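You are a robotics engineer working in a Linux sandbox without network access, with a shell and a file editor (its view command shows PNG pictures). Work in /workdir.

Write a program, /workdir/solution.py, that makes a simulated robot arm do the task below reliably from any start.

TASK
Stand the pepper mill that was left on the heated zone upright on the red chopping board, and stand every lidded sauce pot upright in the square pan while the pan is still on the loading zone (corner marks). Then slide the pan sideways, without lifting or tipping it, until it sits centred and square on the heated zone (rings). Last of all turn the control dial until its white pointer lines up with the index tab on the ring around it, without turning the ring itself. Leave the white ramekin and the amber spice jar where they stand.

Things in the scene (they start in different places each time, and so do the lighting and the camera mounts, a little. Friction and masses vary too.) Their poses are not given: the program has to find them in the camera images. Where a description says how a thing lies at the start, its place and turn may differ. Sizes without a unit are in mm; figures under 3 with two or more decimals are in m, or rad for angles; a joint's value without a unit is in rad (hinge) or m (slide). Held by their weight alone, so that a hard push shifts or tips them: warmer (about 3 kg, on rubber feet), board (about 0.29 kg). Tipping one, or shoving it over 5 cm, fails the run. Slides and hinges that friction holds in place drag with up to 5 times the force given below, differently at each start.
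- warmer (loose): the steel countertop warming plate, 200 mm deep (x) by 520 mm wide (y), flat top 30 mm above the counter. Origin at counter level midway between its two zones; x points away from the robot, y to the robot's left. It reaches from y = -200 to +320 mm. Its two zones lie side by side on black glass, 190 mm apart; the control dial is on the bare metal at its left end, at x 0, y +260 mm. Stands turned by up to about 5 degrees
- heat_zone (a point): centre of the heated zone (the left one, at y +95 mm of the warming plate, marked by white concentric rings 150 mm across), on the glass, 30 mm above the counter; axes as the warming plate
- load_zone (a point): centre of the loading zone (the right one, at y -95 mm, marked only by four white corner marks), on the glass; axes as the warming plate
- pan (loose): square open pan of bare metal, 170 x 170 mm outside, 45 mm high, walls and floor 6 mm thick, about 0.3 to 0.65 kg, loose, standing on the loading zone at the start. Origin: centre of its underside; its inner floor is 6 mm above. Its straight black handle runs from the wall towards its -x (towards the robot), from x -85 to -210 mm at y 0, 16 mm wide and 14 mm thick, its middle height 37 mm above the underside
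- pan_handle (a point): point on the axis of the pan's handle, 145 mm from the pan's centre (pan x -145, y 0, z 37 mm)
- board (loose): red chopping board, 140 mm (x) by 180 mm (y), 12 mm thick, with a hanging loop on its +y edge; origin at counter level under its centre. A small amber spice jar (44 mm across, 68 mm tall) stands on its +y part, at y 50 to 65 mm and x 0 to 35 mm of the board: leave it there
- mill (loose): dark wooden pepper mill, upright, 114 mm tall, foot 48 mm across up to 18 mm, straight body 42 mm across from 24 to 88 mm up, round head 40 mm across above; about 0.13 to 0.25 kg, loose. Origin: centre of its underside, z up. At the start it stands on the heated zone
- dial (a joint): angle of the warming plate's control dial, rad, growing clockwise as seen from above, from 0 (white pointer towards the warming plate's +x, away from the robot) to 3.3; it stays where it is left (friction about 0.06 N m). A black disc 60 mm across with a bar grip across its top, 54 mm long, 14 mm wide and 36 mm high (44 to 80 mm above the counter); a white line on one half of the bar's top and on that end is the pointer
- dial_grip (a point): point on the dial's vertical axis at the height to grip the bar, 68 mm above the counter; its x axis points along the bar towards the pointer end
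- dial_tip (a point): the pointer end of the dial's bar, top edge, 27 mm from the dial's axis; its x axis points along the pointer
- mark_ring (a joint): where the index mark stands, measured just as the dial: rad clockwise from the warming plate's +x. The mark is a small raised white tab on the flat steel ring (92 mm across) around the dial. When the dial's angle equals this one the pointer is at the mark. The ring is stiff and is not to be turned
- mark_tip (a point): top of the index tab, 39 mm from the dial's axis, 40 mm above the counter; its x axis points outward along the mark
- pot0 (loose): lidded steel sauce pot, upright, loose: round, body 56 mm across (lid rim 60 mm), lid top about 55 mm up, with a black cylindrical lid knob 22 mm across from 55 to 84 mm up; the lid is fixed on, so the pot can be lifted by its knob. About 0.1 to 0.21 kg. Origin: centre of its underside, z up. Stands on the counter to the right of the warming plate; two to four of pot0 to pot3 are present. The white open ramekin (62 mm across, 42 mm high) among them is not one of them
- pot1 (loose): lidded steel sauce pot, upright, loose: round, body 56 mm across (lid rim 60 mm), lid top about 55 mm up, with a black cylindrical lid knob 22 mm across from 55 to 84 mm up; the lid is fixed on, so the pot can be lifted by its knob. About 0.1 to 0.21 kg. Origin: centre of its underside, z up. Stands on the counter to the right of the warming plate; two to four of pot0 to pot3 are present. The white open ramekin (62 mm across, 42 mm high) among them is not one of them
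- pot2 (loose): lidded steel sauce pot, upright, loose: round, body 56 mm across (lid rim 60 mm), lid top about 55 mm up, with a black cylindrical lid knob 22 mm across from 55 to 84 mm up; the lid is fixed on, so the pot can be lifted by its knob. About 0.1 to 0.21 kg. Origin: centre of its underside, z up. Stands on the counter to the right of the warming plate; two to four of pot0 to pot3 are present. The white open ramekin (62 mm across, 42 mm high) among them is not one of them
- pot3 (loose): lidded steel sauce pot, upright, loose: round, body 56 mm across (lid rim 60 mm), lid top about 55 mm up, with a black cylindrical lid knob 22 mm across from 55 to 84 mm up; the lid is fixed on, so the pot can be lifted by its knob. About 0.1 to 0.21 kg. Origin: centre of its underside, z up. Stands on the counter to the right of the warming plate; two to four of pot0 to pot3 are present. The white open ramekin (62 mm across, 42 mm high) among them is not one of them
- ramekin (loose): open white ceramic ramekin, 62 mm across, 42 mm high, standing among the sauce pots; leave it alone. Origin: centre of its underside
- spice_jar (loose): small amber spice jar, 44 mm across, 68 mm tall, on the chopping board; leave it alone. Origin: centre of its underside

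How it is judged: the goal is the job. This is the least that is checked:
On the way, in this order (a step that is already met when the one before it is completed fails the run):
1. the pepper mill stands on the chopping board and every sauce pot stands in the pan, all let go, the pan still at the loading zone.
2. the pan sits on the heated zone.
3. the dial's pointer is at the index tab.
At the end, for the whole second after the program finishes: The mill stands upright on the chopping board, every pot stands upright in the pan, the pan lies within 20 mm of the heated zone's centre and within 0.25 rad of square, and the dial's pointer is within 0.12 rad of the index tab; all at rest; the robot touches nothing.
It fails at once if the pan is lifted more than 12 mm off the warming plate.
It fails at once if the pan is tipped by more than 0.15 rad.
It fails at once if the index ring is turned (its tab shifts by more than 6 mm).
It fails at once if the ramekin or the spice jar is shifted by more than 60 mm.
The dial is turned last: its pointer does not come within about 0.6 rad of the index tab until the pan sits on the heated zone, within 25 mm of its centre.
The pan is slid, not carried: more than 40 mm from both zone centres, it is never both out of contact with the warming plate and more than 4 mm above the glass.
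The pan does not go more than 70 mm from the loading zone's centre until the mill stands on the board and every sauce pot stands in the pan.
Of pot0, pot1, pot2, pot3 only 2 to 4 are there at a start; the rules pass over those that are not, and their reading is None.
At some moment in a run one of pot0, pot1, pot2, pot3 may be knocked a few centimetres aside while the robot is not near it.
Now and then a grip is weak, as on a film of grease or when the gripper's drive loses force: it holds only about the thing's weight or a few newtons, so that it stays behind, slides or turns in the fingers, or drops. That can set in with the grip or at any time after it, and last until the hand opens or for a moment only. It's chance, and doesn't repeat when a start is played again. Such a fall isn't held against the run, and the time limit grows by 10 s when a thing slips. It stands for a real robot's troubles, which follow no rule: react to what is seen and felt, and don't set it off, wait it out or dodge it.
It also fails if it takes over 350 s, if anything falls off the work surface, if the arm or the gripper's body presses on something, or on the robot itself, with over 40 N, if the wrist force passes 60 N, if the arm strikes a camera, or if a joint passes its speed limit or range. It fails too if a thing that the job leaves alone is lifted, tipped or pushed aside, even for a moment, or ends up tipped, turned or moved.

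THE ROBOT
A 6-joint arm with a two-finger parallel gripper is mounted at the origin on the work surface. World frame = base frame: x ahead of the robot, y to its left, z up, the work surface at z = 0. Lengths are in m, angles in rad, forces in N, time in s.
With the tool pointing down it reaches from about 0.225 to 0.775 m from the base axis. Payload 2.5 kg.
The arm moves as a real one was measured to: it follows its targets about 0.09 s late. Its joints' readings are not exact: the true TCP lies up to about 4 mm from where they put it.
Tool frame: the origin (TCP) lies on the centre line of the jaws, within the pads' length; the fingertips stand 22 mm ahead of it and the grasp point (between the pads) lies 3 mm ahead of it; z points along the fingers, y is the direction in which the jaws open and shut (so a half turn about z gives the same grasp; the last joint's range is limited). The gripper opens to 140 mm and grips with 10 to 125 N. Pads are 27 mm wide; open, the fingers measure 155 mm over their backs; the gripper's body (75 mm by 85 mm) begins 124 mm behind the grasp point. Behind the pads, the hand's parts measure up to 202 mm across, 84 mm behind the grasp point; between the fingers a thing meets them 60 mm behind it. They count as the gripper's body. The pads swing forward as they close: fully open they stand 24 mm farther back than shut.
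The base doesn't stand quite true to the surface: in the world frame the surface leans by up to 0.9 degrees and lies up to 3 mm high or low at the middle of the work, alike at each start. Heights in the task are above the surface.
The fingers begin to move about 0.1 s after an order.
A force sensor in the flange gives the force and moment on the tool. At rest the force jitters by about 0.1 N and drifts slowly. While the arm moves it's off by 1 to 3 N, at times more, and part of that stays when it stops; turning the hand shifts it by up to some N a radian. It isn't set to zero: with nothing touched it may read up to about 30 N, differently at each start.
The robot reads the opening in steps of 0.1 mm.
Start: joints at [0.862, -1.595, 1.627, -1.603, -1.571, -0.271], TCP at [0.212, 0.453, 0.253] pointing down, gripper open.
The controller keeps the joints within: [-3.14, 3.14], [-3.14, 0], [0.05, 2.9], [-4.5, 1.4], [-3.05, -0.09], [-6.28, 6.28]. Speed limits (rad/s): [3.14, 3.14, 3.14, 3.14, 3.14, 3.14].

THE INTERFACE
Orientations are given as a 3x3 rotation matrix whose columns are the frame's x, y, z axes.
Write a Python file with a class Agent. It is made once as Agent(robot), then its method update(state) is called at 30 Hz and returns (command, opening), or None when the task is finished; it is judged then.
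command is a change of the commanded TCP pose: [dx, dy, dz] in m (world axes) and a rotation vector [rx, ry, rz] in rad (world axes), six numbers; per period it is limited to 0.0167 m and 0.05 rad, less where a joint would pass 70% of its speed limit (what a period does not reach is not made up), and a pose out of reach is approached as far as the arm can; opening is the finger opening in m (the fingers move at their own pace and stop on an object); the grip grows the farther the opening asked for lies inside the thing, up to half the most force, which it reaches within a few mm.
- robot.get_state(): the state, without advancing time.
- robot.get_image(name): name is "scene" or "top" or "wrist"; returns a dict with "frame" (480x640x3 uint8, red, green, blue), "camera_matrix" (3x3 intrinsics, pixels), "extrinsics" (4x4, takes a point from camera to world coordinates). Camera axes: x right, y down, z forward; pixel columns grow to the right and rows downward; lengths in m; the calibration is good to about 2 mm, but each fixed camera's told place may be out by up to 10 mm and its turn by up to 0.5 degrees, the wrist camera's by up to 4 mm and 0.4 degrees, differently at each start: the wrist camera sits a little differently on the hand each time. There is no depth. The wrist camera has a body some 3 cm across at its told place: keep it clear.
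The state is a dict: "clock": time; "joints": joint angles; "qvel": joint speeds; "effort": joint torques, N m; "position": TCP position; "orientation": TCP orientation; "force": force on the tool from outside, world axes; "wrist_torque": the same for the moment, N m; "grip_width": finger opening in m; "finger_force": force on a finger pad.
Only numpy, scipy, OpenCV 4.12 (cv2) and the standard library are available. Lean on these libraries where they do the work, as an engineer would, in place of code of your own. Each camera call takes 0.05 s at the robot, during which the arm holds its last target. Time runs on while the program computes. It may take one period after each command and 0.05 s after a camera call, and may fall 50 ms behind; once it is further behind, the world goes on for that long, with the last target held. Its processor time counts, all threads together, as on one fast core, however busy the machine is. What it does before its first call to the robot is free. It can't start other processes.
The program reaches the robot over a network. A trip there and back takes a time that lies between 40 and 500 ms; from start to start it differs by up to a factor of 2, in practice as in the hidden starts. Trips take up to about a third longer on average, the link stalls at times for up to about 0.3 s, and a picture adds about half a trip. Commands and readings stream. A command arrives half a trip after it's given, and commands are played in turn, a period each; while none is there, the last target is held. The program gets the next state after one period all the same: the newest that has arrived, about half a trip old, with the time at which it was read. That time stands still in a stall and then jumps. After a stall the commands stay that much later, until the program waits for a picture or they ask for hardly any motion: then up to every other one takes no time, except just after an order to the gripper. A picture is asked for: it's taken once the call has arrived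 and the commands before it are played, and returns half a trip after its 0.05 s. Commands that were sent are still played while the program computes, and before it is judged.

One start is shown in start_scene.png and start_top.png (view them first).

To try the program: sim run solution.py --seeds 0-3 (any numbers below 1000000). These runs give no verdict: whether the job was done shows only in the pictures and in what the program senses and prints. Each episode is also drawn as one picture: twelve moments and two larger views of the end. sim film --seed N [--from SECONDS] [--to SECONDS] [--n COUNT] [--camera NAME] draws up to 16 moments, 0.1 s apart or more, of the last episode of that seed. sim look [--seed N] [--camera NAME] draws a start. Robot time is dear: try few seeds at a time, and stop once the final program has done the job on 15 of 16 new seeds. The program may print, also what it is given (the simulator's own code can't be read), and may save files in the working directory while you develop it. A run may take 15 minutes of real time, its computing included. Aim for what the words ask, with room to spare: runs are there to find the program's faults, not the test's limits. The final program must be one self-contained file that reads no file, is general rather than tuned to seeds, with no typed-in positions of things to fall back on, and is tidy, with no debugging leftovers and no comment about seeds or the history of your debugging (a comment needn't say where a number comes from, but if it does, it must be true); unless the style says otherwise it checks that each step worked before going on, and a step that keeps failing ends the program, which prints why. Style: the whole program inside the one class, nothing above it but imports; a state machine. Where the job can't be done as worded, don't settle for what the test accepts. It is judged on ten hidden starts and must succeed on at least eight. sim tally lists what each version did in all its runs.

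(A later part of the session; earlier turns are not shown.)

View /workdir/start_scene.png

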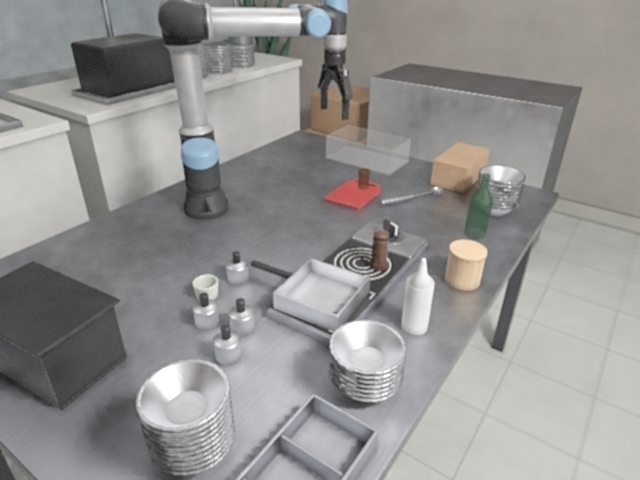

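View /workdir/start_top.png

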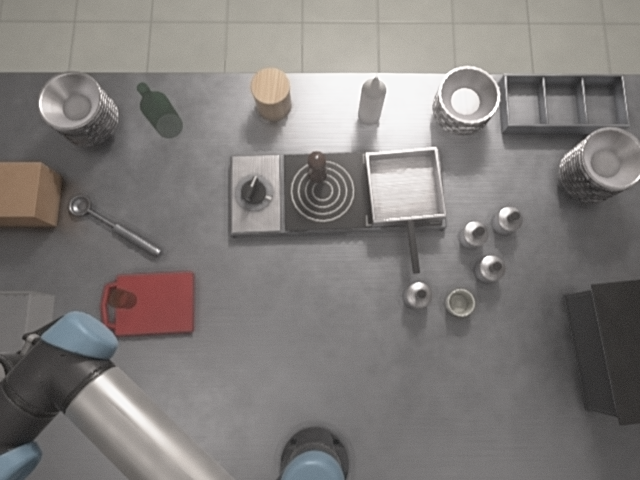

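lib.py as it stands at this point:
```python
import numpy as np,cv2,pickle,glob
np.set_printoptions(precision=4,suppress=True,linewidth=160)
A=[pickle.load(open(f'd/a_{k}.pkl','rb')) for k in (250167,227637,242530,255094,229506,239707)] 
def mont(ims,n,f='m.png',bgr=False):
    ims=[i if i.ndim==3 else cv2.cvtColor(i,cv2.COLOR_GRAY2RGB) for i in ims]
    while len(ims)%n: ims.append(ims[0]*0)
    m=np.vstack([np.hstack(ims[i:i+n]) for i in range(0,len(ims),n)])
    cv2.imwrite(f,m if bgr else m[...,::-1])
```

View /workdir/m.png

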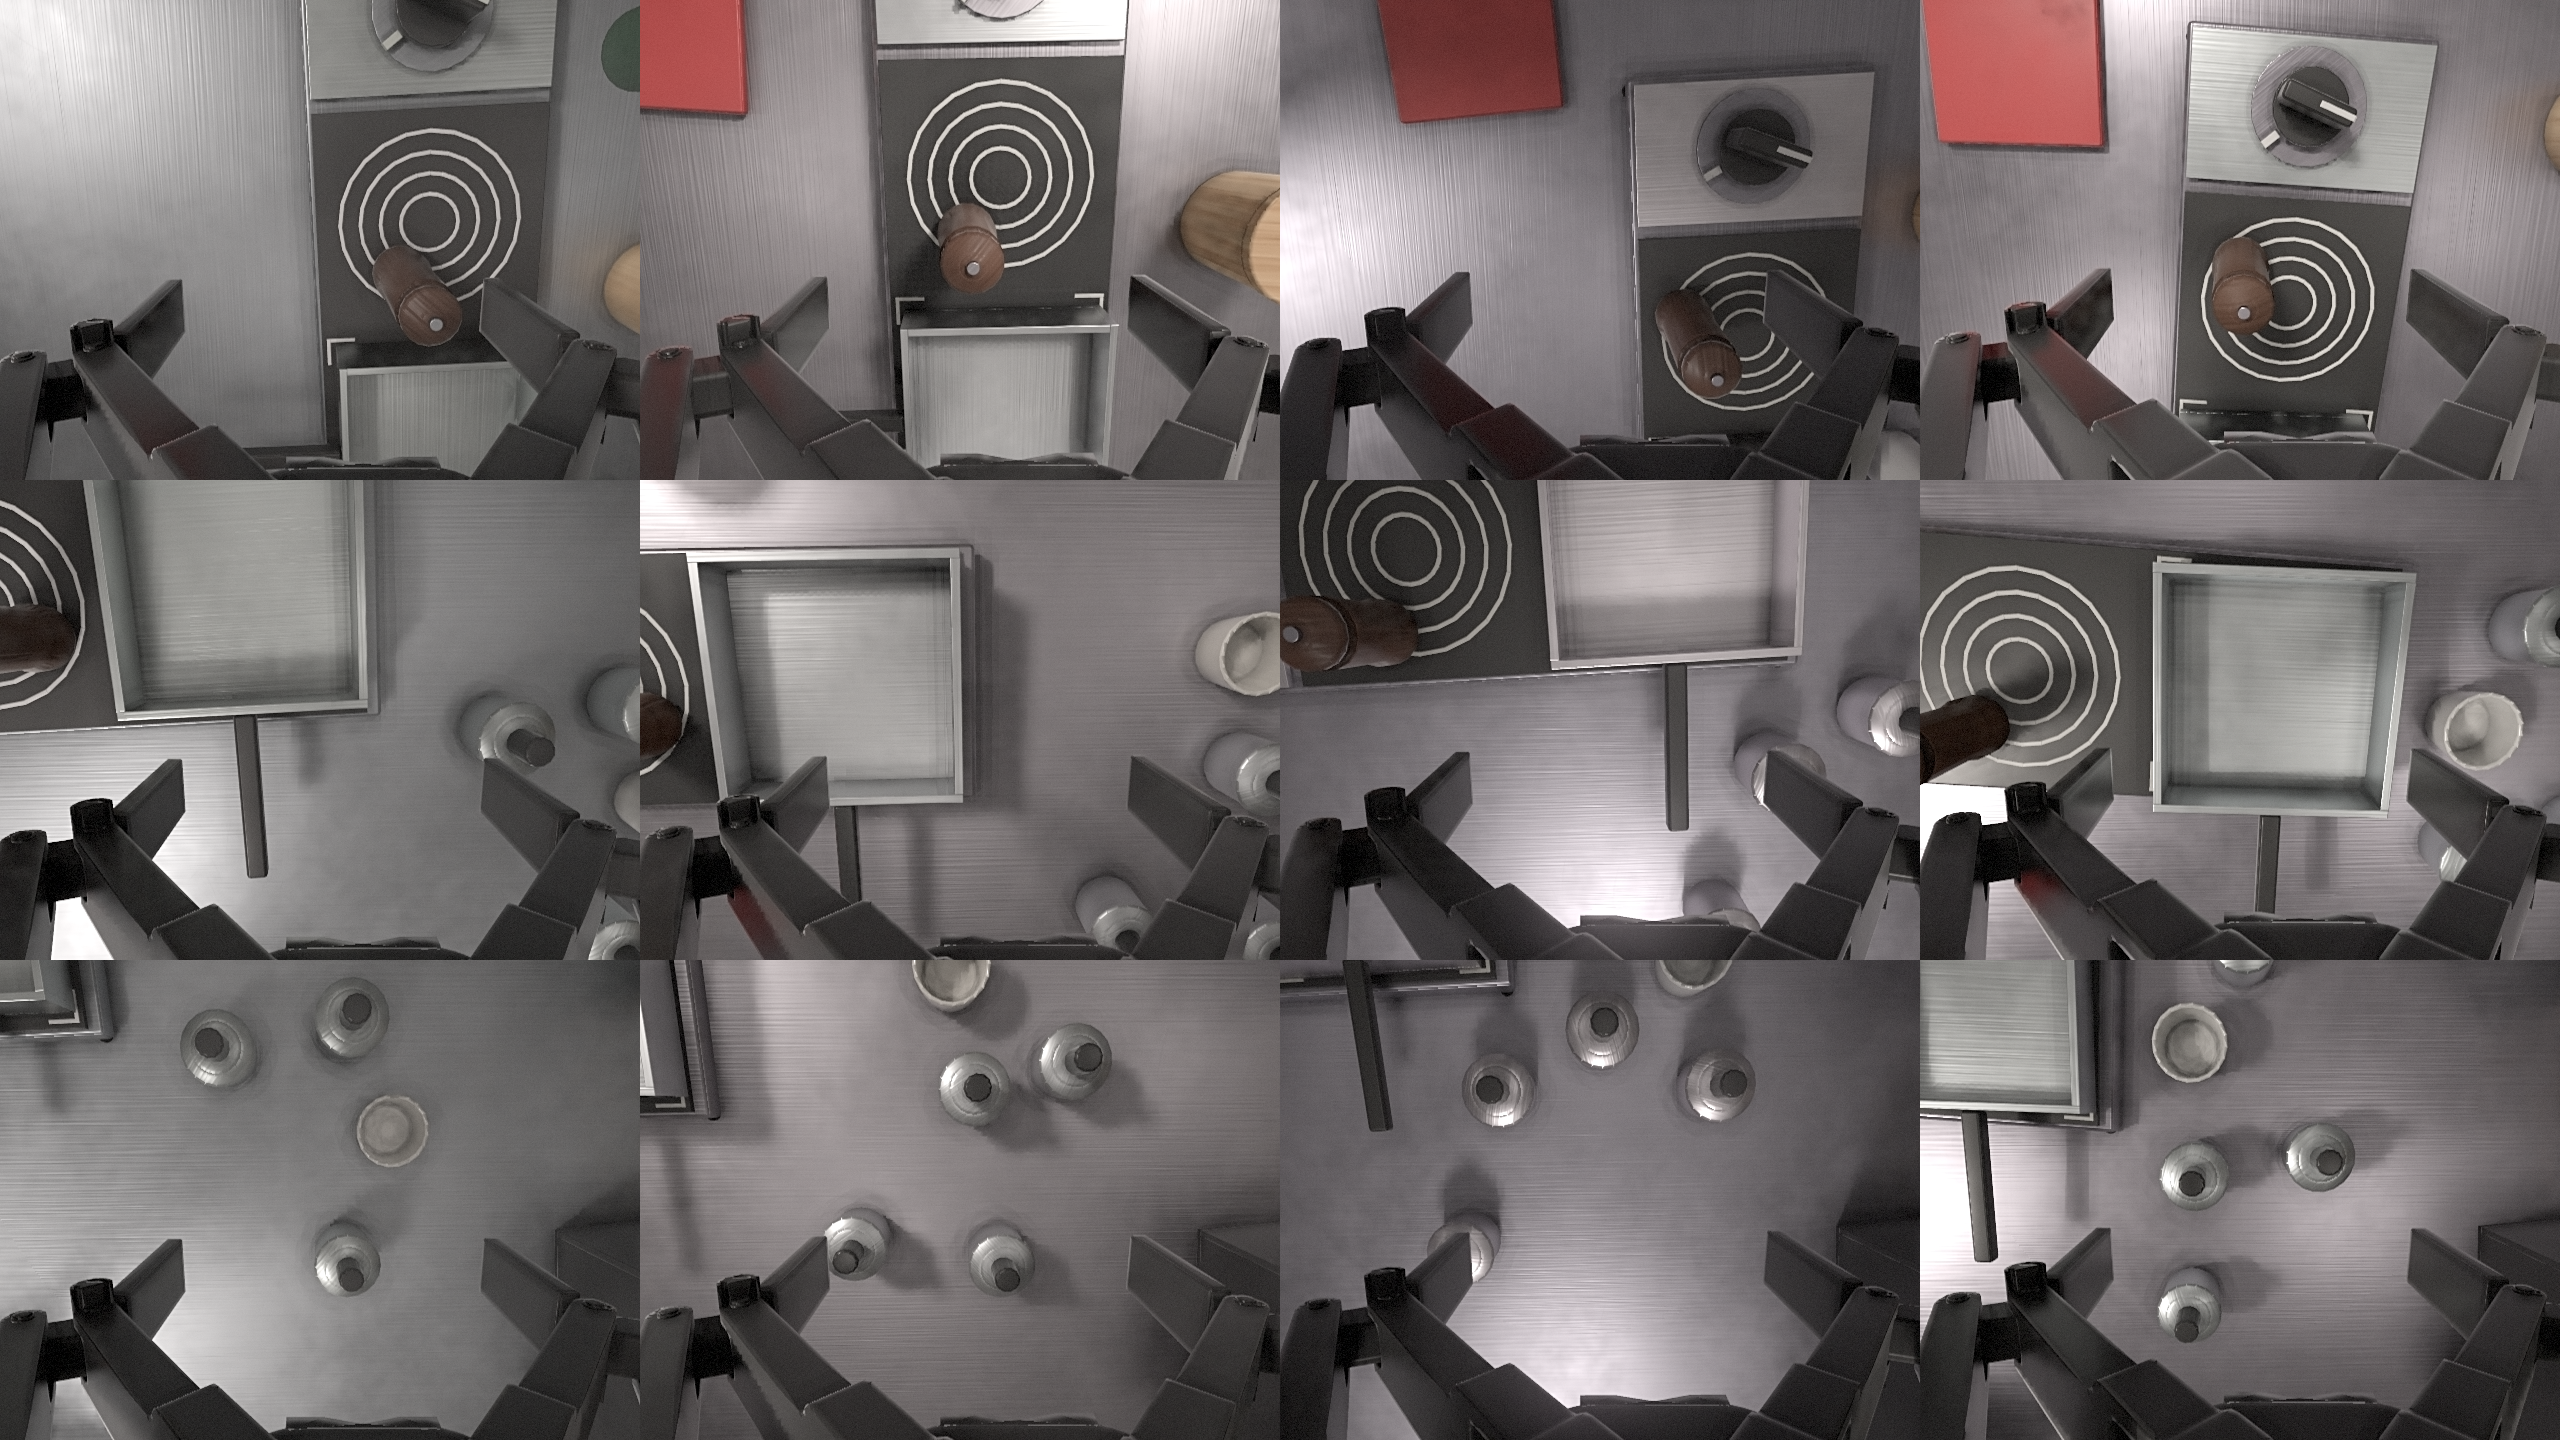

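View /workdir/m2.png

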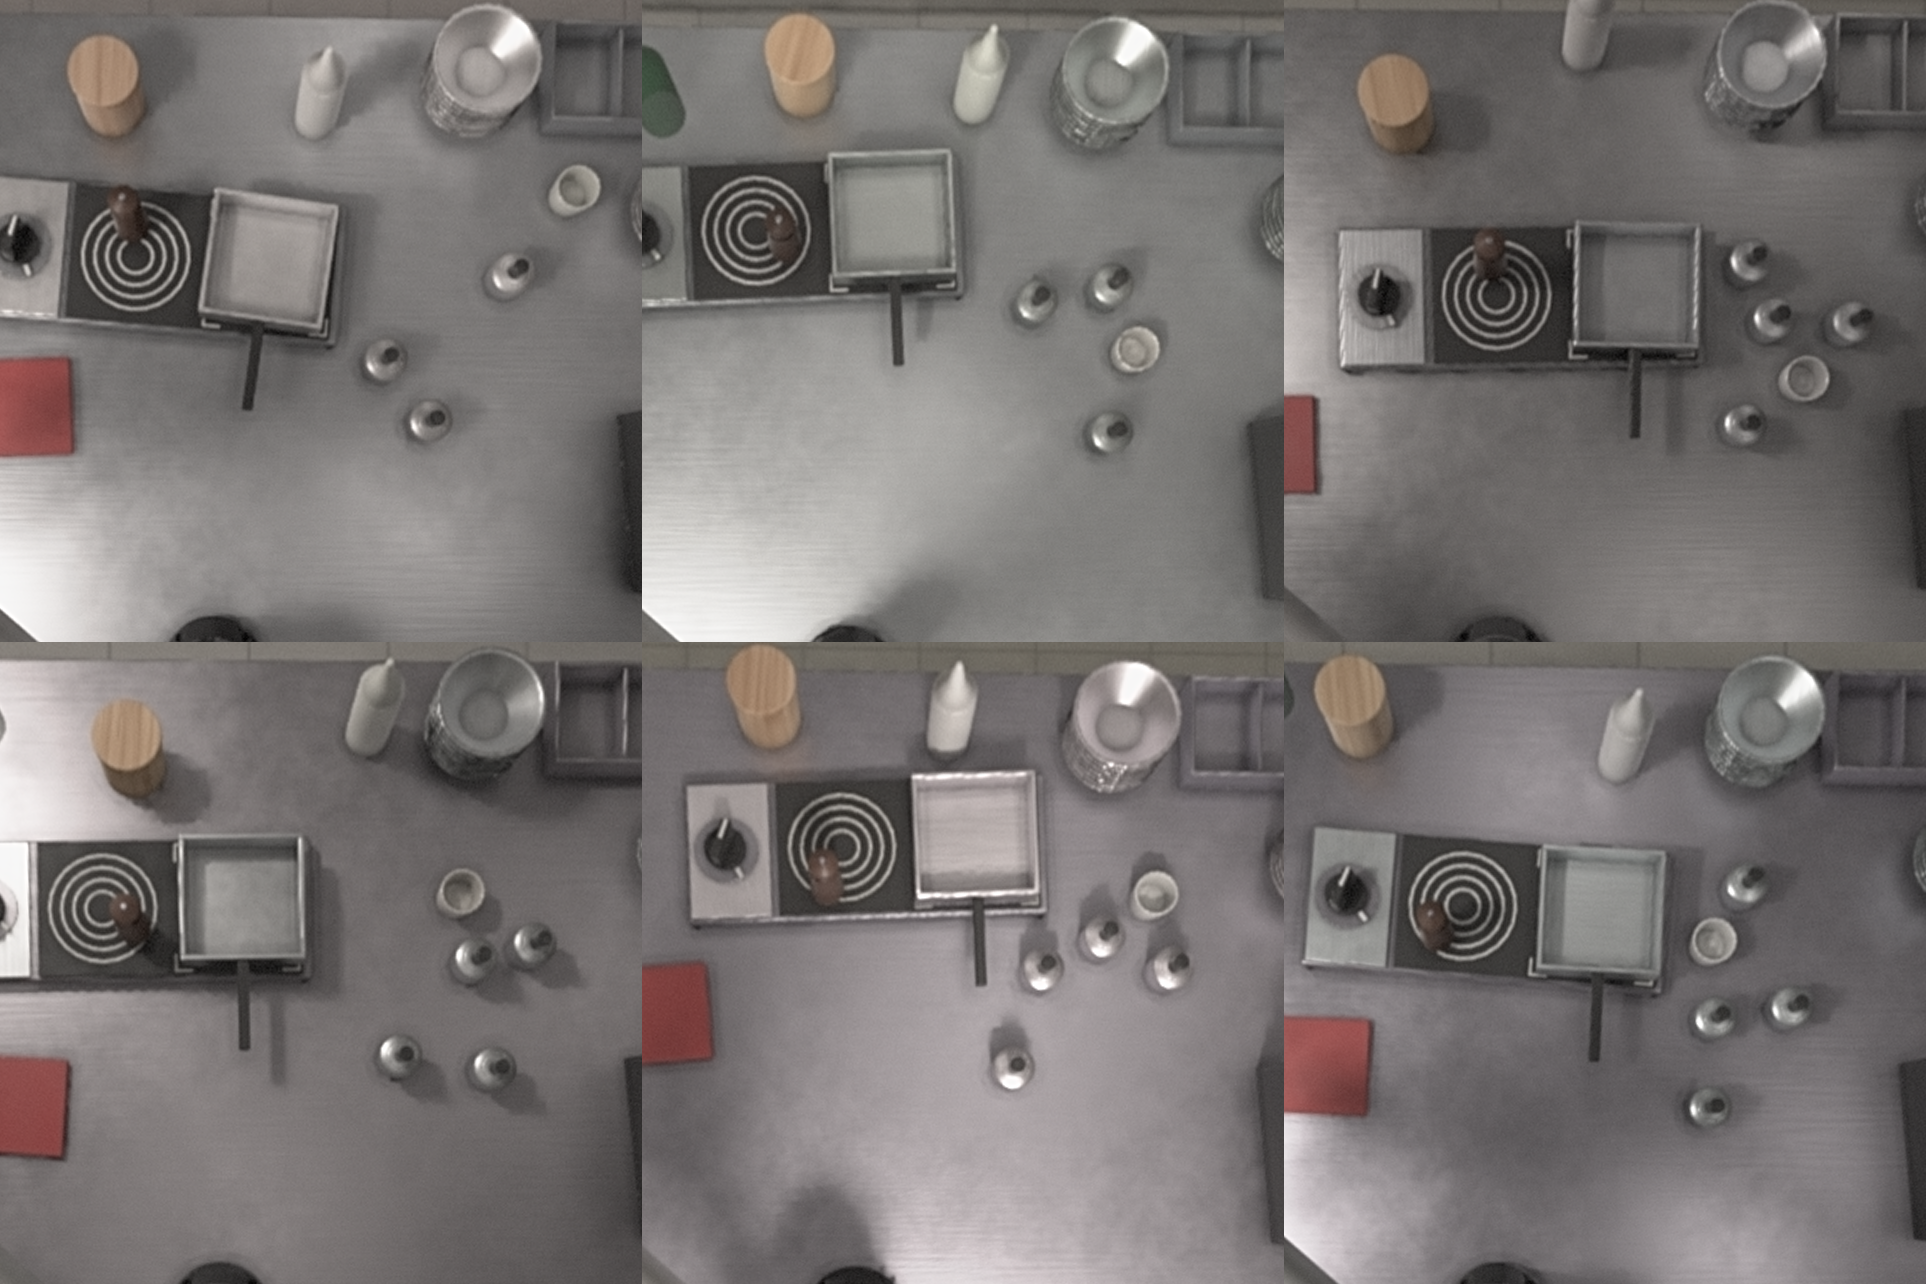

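```bash
cd /workdir; cat >> lib.py <<'E'
def rect(im,z,c,h,res):
    K=im['camera_matrix'];T=np.linalg.inv(im['extrinsics']);n=int(2*h/res)
    M=np.array([[0,-res,c[0]+h],[-res,0,c[1]+h],[0,0,z],[0,0,1]])
    return cv2.warpPerspective(im['frame'],K@T[:3]@M,(n,n),flags=cv2.INTER_CUBIC|cv2.WARP_INVERSE_MAP)
def ray(im,u,v,z):
    T=im['extrinsics'];d=T[:3,:3]@np.linalg.solve(im['camera_matrix'],[u,v,1]);return T[:3,3]+d*(z-T[2,3])/d[2]
def crop(im,u,v,h=80,s=4):
    return cv2.resize(cv2.getRectSubPix(im['frame'],(2*h,2*h),(u,v)),None,fx=s,fy=s,interpolation=cv2.INTER_CUBIC)
E
python3 -c "
from lib import *
mont([crop(A[0][4],215,140),crop(A[0][3],440,255),crop(A[0][7],160,160),crop(A[0][7],340,380),crop(A[2][3],298,180),crop(A[0][3],390,60)],3)
im=A[0][4];c=ray(im,242,198,0.03);print(c)
r=rect(im,0.03,c,0.1,0.00025)
p=cv2.warpPolar(r[...,1],(400,360),(400,400),400,0)
m=np.median(p,0);from scipy.signal import find_peaks,peak_widths;k=find_peaks(m,prominence=30)[0];print(k*.25,peak_widths(m,k)[0]*.25)
cv2.imwrite('m2.png',r[...,::-1])
"
```

View /workdir/m.png

```text
[0.584 0.115 0.03 ]
[24.25 41.   58.25 75.25] [3.0152 2.8676 2.9655 3.0996]
```

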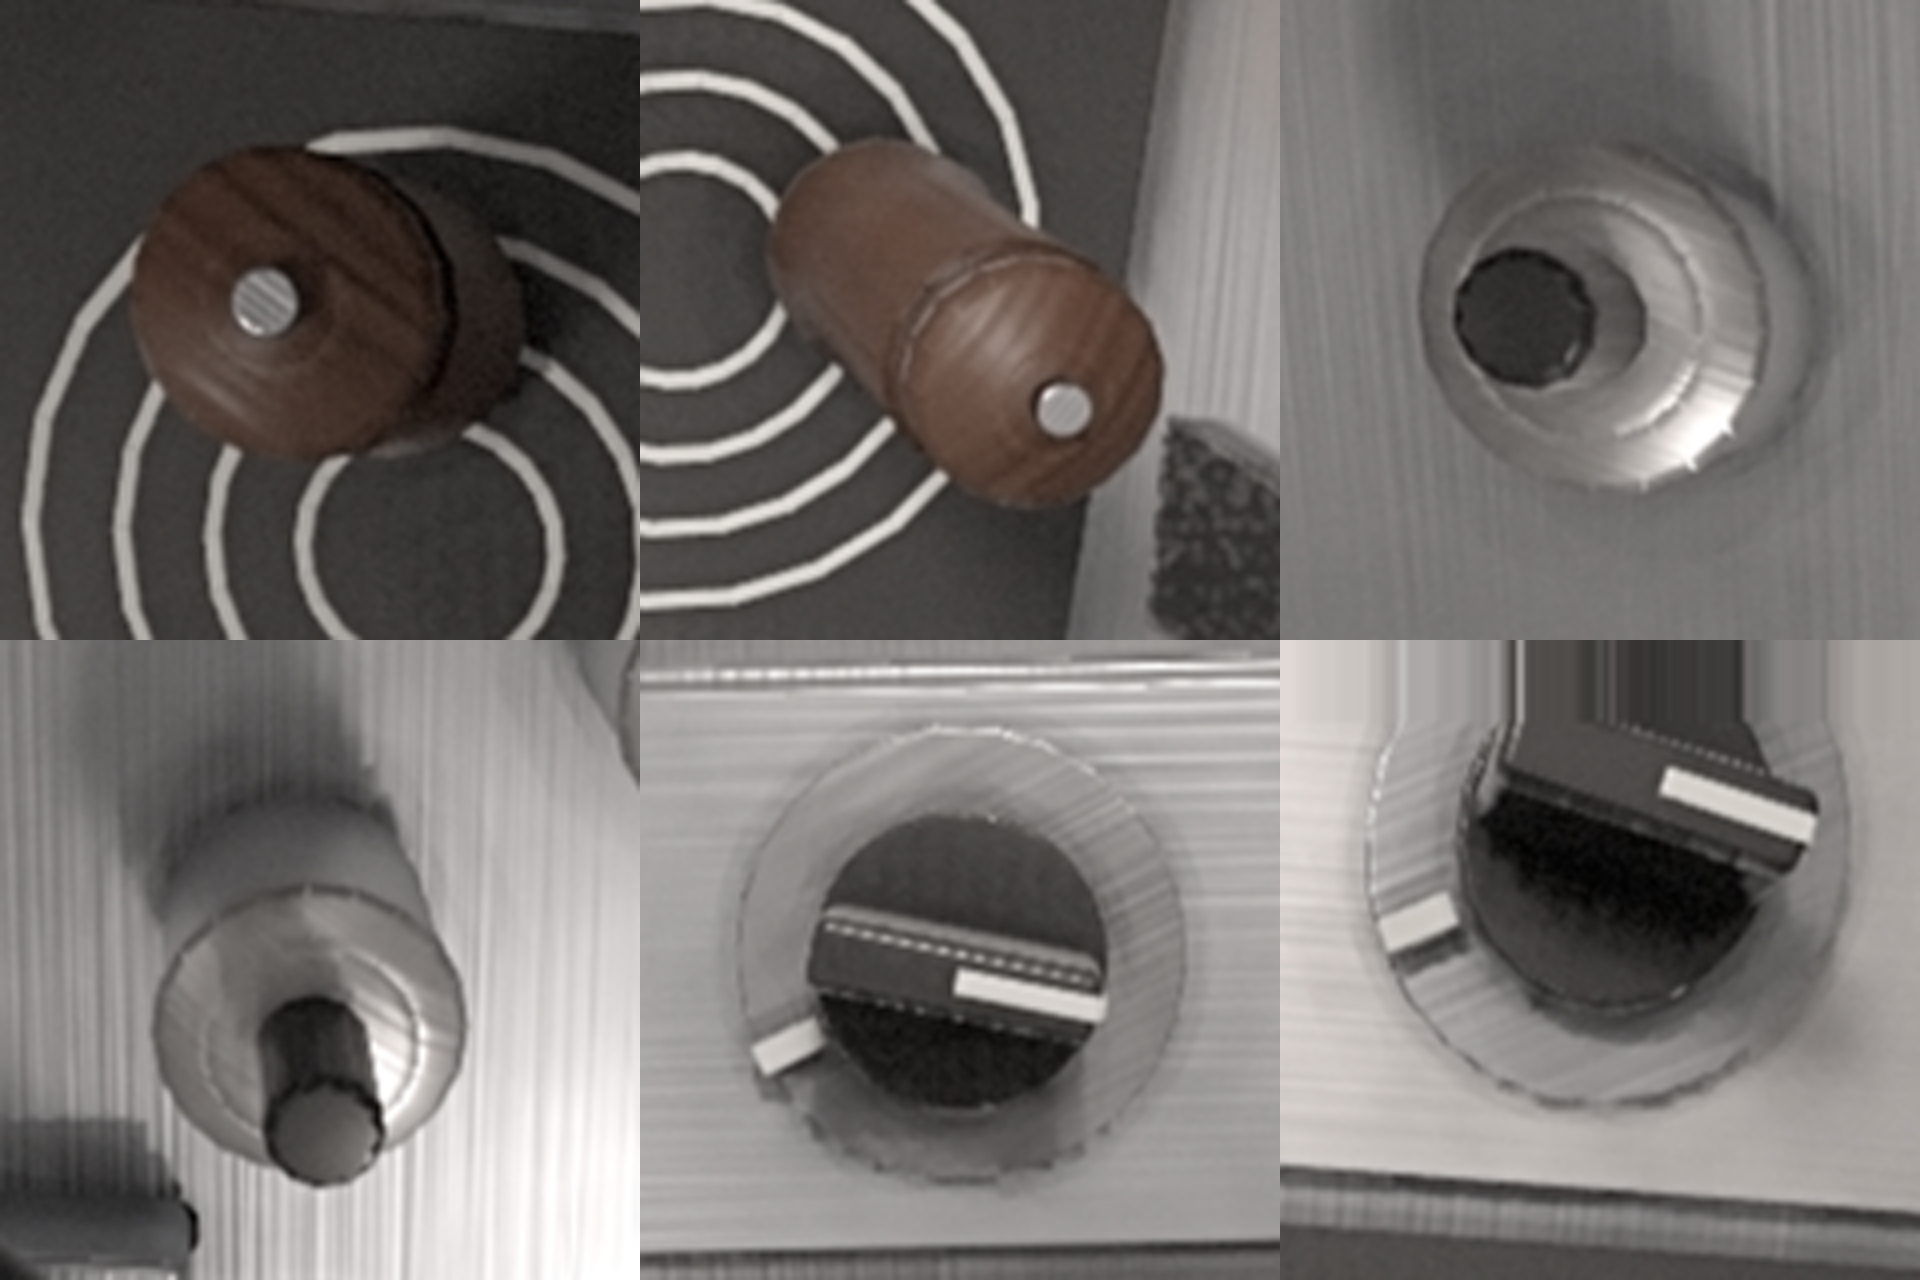

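```bash
cd /workdir; cat > per.py <<'E'
from types import SimpleNamespace
import cv2
import numpy as np
from scipy import ndimage, optimize
from scipy.spatial.transform import Rotation


class Per:
    GREY, RED = 0, 1
    HAND_OUTLINE = np.array([(0, 335), (60, 300), (110, 300), (160, 255), (210, 255), (210, 395), (270, 432), (440, 432), (465, 400), (465, 255), (515, 255), (640, 335), (640, 480), (0, 480)])
    def __init__(self):
        self.mount=np.eye(4)
        c,l,b=self.circle,self.line,self.box
        self.rings=np.vstack([c(r+s*0.0015,0,s,n=24) for r in (0.024,0.041,0.058,0.075) for s in (1,-1)])
        self.knob=np.vstack([c(0.011,0.084,-1,n=24)])
        self.pot=np.vstack([c(0.011,0.084,-1,n=24),c(0.011,0.055,-1,n=12,side=1),c(0.030,0.049,0,n=16)])
        self.nut=c(0.0043,0.114,1,n=16)
        self.mill=np.vstack([self.nut,c(0.024,0.0,1,side=1,channel=1),c(0.020,0.098,1,side=-1,channel=1)])
        self.pan=np.vstack([b(-.085,.085,.085,.045,1,n=16),b(-.079,.079,.079,.045,0,n=16),b(-.21,-.09,.008,.044,-1,n=12)[12:36+12]])
    @staticmethod
    def circle(radius,z,sign,n=24,side=0,channel=0):
        a=np.linspace(0,2*np.pi,n,endpoint=False)
        return np.column_stack(np.broadcast_arrays(radius*np.cos(a),radius*np.sin(a),z,np.cos(a),np.sin(a),sign,side,channel))
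    @staticmethod
    def line(a,b,z,sign,n,channel=0):
        a,b=np.array(a),np.array(b)
        p=a+np.outer((np.arange(n)+.5)/n,b-a); t=(b-a)/np.linalg.norm(b-a)
        return np.column_stack(np.broadcast_arrays(*p.T,z,t[1],-t[0],sign,0,channel))
    def box(self,x0,x1,h,z,sign,n,channel=0):
        c=[(x1,-h),(x1,h),(x0,h),(x0,-h),(x1,-h)]
        return np.vstack([self.line(a,b,z,sign,n,channel) for a,b in zip(c,c[1:])])
    def view(self,im,name):
        rgb=im['frame'].astype(np.float32)
        grey=rgb.mean(2); red=200*(rgb[...,0]-rgb[...,1])/(rgb[...,0]+rgb[...,1]+20)
        layers=np.stack([cv2.GaussianBlur(x,(0,0),0.7) for x in (40*np.log(grey+20),red/3)])
        T=np.array(im['extrinsics'])
        if name=='wrist':
            T=T@self.mount
            hidden=cv2.fillPoly(np.zeros(grey.shape,np.uint8),[self.HAND_OUTLINE],1)
            layers[:,hidden>0]=np.nan
        return SimpleNamespace(rgb=im['frame'],layers=layers,K=np.array(im['camera_matrix']),T=T)
    @staticmethod
    def project(view,p):
        c=(p-view.T[:3,3])@view.T[:3,:3]@view.K.T
        return c[...,:2]/c[...,2:]
    def sample(self,view,p,channel):
        uv=self.project(view,p); out=np.empty(p.shape[:-1],np.float32)
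        for ch in np.unique(channel).astype(int):
            k=channel==ch
            out[...,k]=ndimage.map_coordinates(view.layers[ch],[uv[...,k,1],uv[...,k,0]],order=1,cval=np.nan)
        return out
    @staticmethod
    def place(model,pose):
        pose=np.asarray(pose)[...,None,:]
        c,s=np.cos(pose[...,3]),np.sin(pose[...,3])
        x,y,z,nx,ny=model.T[:5]
        return np.stack([c*x-s*y,s*x+c*y,z+0*c],-1)+pose[...,:3],np.stack([c*nx-s*ny,s*nx+c*ny,0*c*nx],-1)
    def contrast(self,view,model,p,n,gap):
        c=self.sample(view,p-gap*n,model[:,7])-self.sample(view,p+gap*n,model[:,7])
        c=np.where(model[:,5]==0,np.abs(c),c*model[:,5])
        facing=((view.T[:3,3]-p)*n).sum(-1)
        return np.where(facing*model[:,6]<0,np.nan,c)
    def score(self,views,model,poses,gap=0.0015):
        out=[]
        for chunk in np.array_split(np.atleast_2d(poses),1+np.size(poses)//8000):
            p,n=self.place(model,chunk)
            c=np.tanh(np.hstack([self.contrast(v,model,p,n,gap) for v in views])/6)
            out.append(np.nansum(c,1)/np.maximum(np.isfinite(c).sum(1),0.6*len(model)))
        return np.concatenate(out)
    @staticmethod
    def grid(pose,span,step):
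        axes=[p+np.arange(-round(s/d),round(s/d)+1)*d for p,s,d in zip(pose,span,step)]
        return np.stack(np.meshgrid(*axes,indexing='ij'),-1)
    def search(self,views,model,pose,span,step=0.002,turn=0.02):
        poses=self.grid(pose,span,(step,step,2*step,turn)).reshape(-1,4)
        s=self.score(views,model,poses,0.75*step)
        return poses[s.argmax()],s.max()
    def refine(self,views,model,pose,slack,reach=0.003):
        start=np.array(pose,float); pose=start.copy(); slack=np.array(slack,float)
        for r in (reach,0.0015,0.001):
            p,n=self.place(model,pose); shifts=np.linspace(-r,r,31); found=[]
            for v in views:
                c=np.nan_to_num(self.contrast(v,model,p+shifts[:,None,None]*n,n,0.0005))
                k=c.argmax(0); ok=(k>0)&(k<30)&(c.max(0)>1)
                target=self.project(v,p+shifts[k,None]*n)
                across=self.project(v,p+0.001*n)-self.project(v,p)
                across*=(np.tanh(c.max(0)/6)/np.linalg.norm(across,axis=1))[:,None]
                found.append((v,ok,target,across))
            def residual(u):
                q=self.place(model,start+u*slack)[0]
                return np.concatenate([((self.project(v,q)-t)*a).sum(1)[ok] for v,ok,t,a in found]+[0.5*u])
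            fit=optimize.least_squares(residual,np.zeros(4),loss='soft_l1',f_scale=0.5)
            pose=start+fit.x*slack
        self.res=np.median(np.abs(fit.fun))
        return pose,self.score(views,model,pose,0.001)[0]
    def draw(self,v,model,pose,img=None):
        img=v.rgb.copy() if img is None else img
        for u in self.project(v,self.place(model,pose)[0]): cv2.circle(img,tuple(np.round(u).astype(int)),1,(0,255,0),-1)
        return img
E
cat > t1.py <<'E'
from lib import *; from per import *; import time
P=Per(); out=[]
for a in A:
    t=time.time()
    V=[P.view(i,i['name']) for i in a]
    p,s=P.search([V[0]],np.vstack([P.circle(.075,0,0,16)[:0],P.rings[::3]]),(0.55,0.1,0.03,0),(.2,.25,0,0),0.002); print('top',p,s,time.time()-t)
    for i in (3,4):
        q,s=P.search([V[i]],P.rings,p,(.03,.03,0,0)); q,s=P.refine([V[i]],P.rings,q,(.005,.005,.01,0)); print('  rings',q,s,P.res)
    m,s=P.search([V[4]],P.mill,q,(.08,.08,0,0));m,s2=P.refine([V[4]],P.mill,m,(.005,.005,.0,0)); print('  mill',m,s,s2)
    m3,s=P.search([V[3]],P.mill,q,(.08,.08,0,0));m3,s2=P.refine([V[3]],P.mill,m3,(.005,.005,.0,0)); print('  mill',m3,s,s2)
    n,s=P.search([V[5]],P.pan,q+[0,-.19,0,0],(.03,.03,0,.16),0.003);n,s2=P.refine([V[5]],P.pan,n,(.005,.005,.005,0.05)); print('  pan',n,s,s2)
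    t=time.time()
    G=P.grid((.45,-.35,0,0),(.25,.25,0,0),(.002,.002,1,1))[:,:,0,0]
    for k in (6,0):
      S=P.score([V[k]],P.pot,G.reshape(-1,4),0.0015 if k else 0.003).reshape(G.shape[:2])
      pk=np.argwhere(S==ndimage.maximum_filter(S,25)); pk=sorted(pk,key=lambda k:-S[tuple(k)])[:6]
      print('  pots',[(G[tuple(k)][:2].round(3).tolist(),round(float(S[tuple(k)]),2)) for k in pk],time.time()-t)
      if k:
        img=V[6].rgb.copy()
        for k in pk[:4]: P.draw(V[6],P.pot,G[tuple(k)],img)
    out+=[P.draw(V[4],P.rings,q,P.draw(V[4],P.mill,m)),P.draw(V[5],P.pan,n),img]
mont(out[:9],3);mont(out[9:],3,'m2.png')
E
python3 t1.py
```

View /workdir/m.png

```text
top [0.598 0.114 0.03  0.   ] 0.8071562924452942 0.6866226196289062
  rings [0.5882 0.1126 0.0304 0.    ] 0.8686920614309738 0.3775032076176519
  rings [0.5849 0.1143 0.0335 0.    ] 0.8242635856423599 0.26227162951203636
  mill [0.6274 0.1162 0.0335 0.    ] 0.7560017111642813 0.6832246509295726
  mill [0.6309 0.1163 0.0335 0.    ] 0.37145651399074087 0.3194129179950472
  pan [ 0.5722 -0.0729  0.032  -0.1271] 0.8610094949868845 0.8355988560465973
  pots [([0.442, -0.242], 0.89), ([0.358, -0.304], 0.82), ([0.564, -0.416], 0.8), ([0.502, -0.17], 0.6), ([0.482, -0.206], 0.55), ([0.58, -0.186], 0.53)] 0.5350639820098877
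  pots [([0.362, -0.304], 0.88), ([0.448, -0.242], 0.85), ([0.568, -0.42], 0.8), ([0.478, -0.12], 0.6), ([0.684, -0.488], 0.56), ([0.504, -0.156], 0.5)] 1.0656728744506836
top [0.634 0.144 0.03  0.   ] 0.685910102040682 0.5853457450866699
  rings [0.6378 0.1309 0.031  0.    ] 0.8465915737028125 0.26448034228282263
  rings [0.6379 0.1351 0.0331 0.    ] 0.861572877301145 0.2730954844542962
  mill [0.6153 0.0889 0.0331 0.    ] 0.6812595610287144 0.635646955492221
  mill [0.6145 0.0863 0.0331 0.    ] 0.6147901528119462 0.5806945273351507
  pan [ 0.6496 -0.0575  0.0325  0.0562] 0.937472648716341 0.8551956144985006
  pots [([0.538, -0.264], 0.86), ([0.356, -0.37], 0.84), ([0.562, -0.37], 0.8), ([0.584, -0.174], 0.5), ([0.552, -0.124], 0.46), ([0.582, -0.134], 0.41)] 0.5495767593383789
  pots [([0.346, -0.358], 0.82), ([0.532, -0.254], 0.8), ([0.556, -0.362], 0.78), ([0.548, -0.104], 0.6), ([0.578, -0.12], 0.49), ([0.656, -0.596], 0.47)] 1.0820751190185547
top [0.542 0.004 0.03  0.   ] 0.7577524977365653 0.5917332172393799
  rings [0.5314 0.0005 0.0272 0.    ] 0.7891540344047574 0.39309548014112133
  rings [0.5269 0.0019 0.0292 0.    ] 0.7939686731061352 0.3340769852337615
  mill [0.5692 0.009  0.0292 0.    ] 0.6823395607929064 0.657624511974744
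  mill [0.5708 0.0314 0.0292 0.    ] 0.30733061908600884 0.2506691476174385
  pan [ 0.5332 -0.1902  0.0265 -0.0107] 0.874364039191426 0.8329990286208937
  pots [([0.574, -0.354], 0.87), ([0.35, -0.348], 0.8), ([0.496, -0.388], 0.79), ([0.492, -0.496], 0.7), ([0.41, -0.416], 0.48), ([0.466, -0.128], 0.45)] 0.5678346157073975
  pots [([0.586, -0.356], 0.85), ([0.504, -0.384], 0.84), ([0.5, -0.498], 0.83), ([0.356, -0.348], 0.83), ([0.452, -0.17], 0.73), ([0.45, -0.208], 0.71)] 1.1240265369415283
top [0.584 0.16  0.03  0.   ] 0.6950104867038169 0.6033976078033447
  rings [0.5782 0.1682 0.0343 0.    ] 0.9075418315473566 0.33072262424583
  rings [0.5782 0.1673 0.0373 0.    ] 0.8720468456548375 0.331334106671566
  mill [0.5745 0.0956 0.0373 0.    ] 0.37657317705434423 0.3026557393840257
  mill [0.551  0.1228 0.0373 0.    ] 0.6434841861188687 0.628853192838447
  pan [ 0.5845 -0.0299  0.0348  0.0204] 0.869072757753015 0.9127643937361107
  pots [([0.506, -0.358], 0.85), ([0.528, -0.438], 0.85), ([0.356, -0.384], 0.79), ([0.372, -0.254], 0.51), ([0.494, -0.108], 0.41), ([0.576, -0.162], 0.4)] 0.5395135879516602
  pots [([0.372, -0.262], 0.89), ([0.354, -0.392], 0.85), ([0.528, -0.45], 0.84), ([0.506, -0.368], 0.82), ([0.604, -0.346], 0.66), ([0.65, -0.104], 0.64)] 1.0557632446289062
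top [0.67  0.022 0.03  0.   ] 0.7368785603906625 0.6366674900054932
  rings [0.6794 0.0258 0.0235 0.    ] 0.38111504943197155 0.247497529317797
  rings [0.6785 0.026  0.0258 0.    ] 0.8825909828972562 0.20640913778690334
  mill [0.6194 0.0436 0.0258 0.    ] 0.7309317296964467 0.6946312869876224
  mill [0.6197 0.0446 0.0258 0.    ] 0.7016805236483767 0.6147124259339332
  pan [ 0.6837 -0.1606  0.0235  0.0568] 0.9050675716271996 0.8807208489796421
  pots [([0.552, -0.346], 0.8), ([0.506, -0.262], 0.77), ([0.51, -0.442], 0.76), ([0.584, -0.188], 0.52), ([0.582, -0.144], 0.47), ([0.486, -0.18], 0.44)] 0.556391716003418
  pots [([0.354, -0.22], 0.9), ([0.494, -0.262], 0.86), ([0.54, -0.348], 0.84), ([0.496, -0.444], 0.82), ([0.572, -0.168], 0.66), ([0.606, -0.232], 0.64)] 1.0953104496002197
top [0.586 0.052 0.03  0.   ] 0.7306746265683217 0.59975266456604
  rings [0.5881 0.0578 0.0271 0.    ] 0.7768492623389166 0.3717887106302996
  rings [0.5893 0.0534 0.0282 0.    ] 0.8816828629977224 0.3279175494411247
  mill [0.5465 0.0873 0.0282 0.    ] 0.7405427061689135 0.7113013536248397
  mill [0.546  0.0916 0.0282 0.    ] 0.7146769782887225 0.6516778800420122
  pan [ 0.5749 -0.1394  0.027  -0.0351] 0.8892548585436091 0.8610379103840347
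  pots [([0.452, -0.414], 0.84), ([0.436, -0.308], 0.77), ([0.312, -0.3], 0.76), ([0.55, -0.302], 0.59), ([0.48, -0.146], 0.51), ([0.584, -0.238], 0.49)] 0.4970691204071045
  pots [([0.3, -0.298], 0.85), ([0.614, -0.35], 0.83), ([0.426, -0.304], 0.8), ([0.442, -0.412], 0.79), ([0.47, -0.162], 0.66), ([0.474, -0.118], 0.6)] 1.0223362445831299
```

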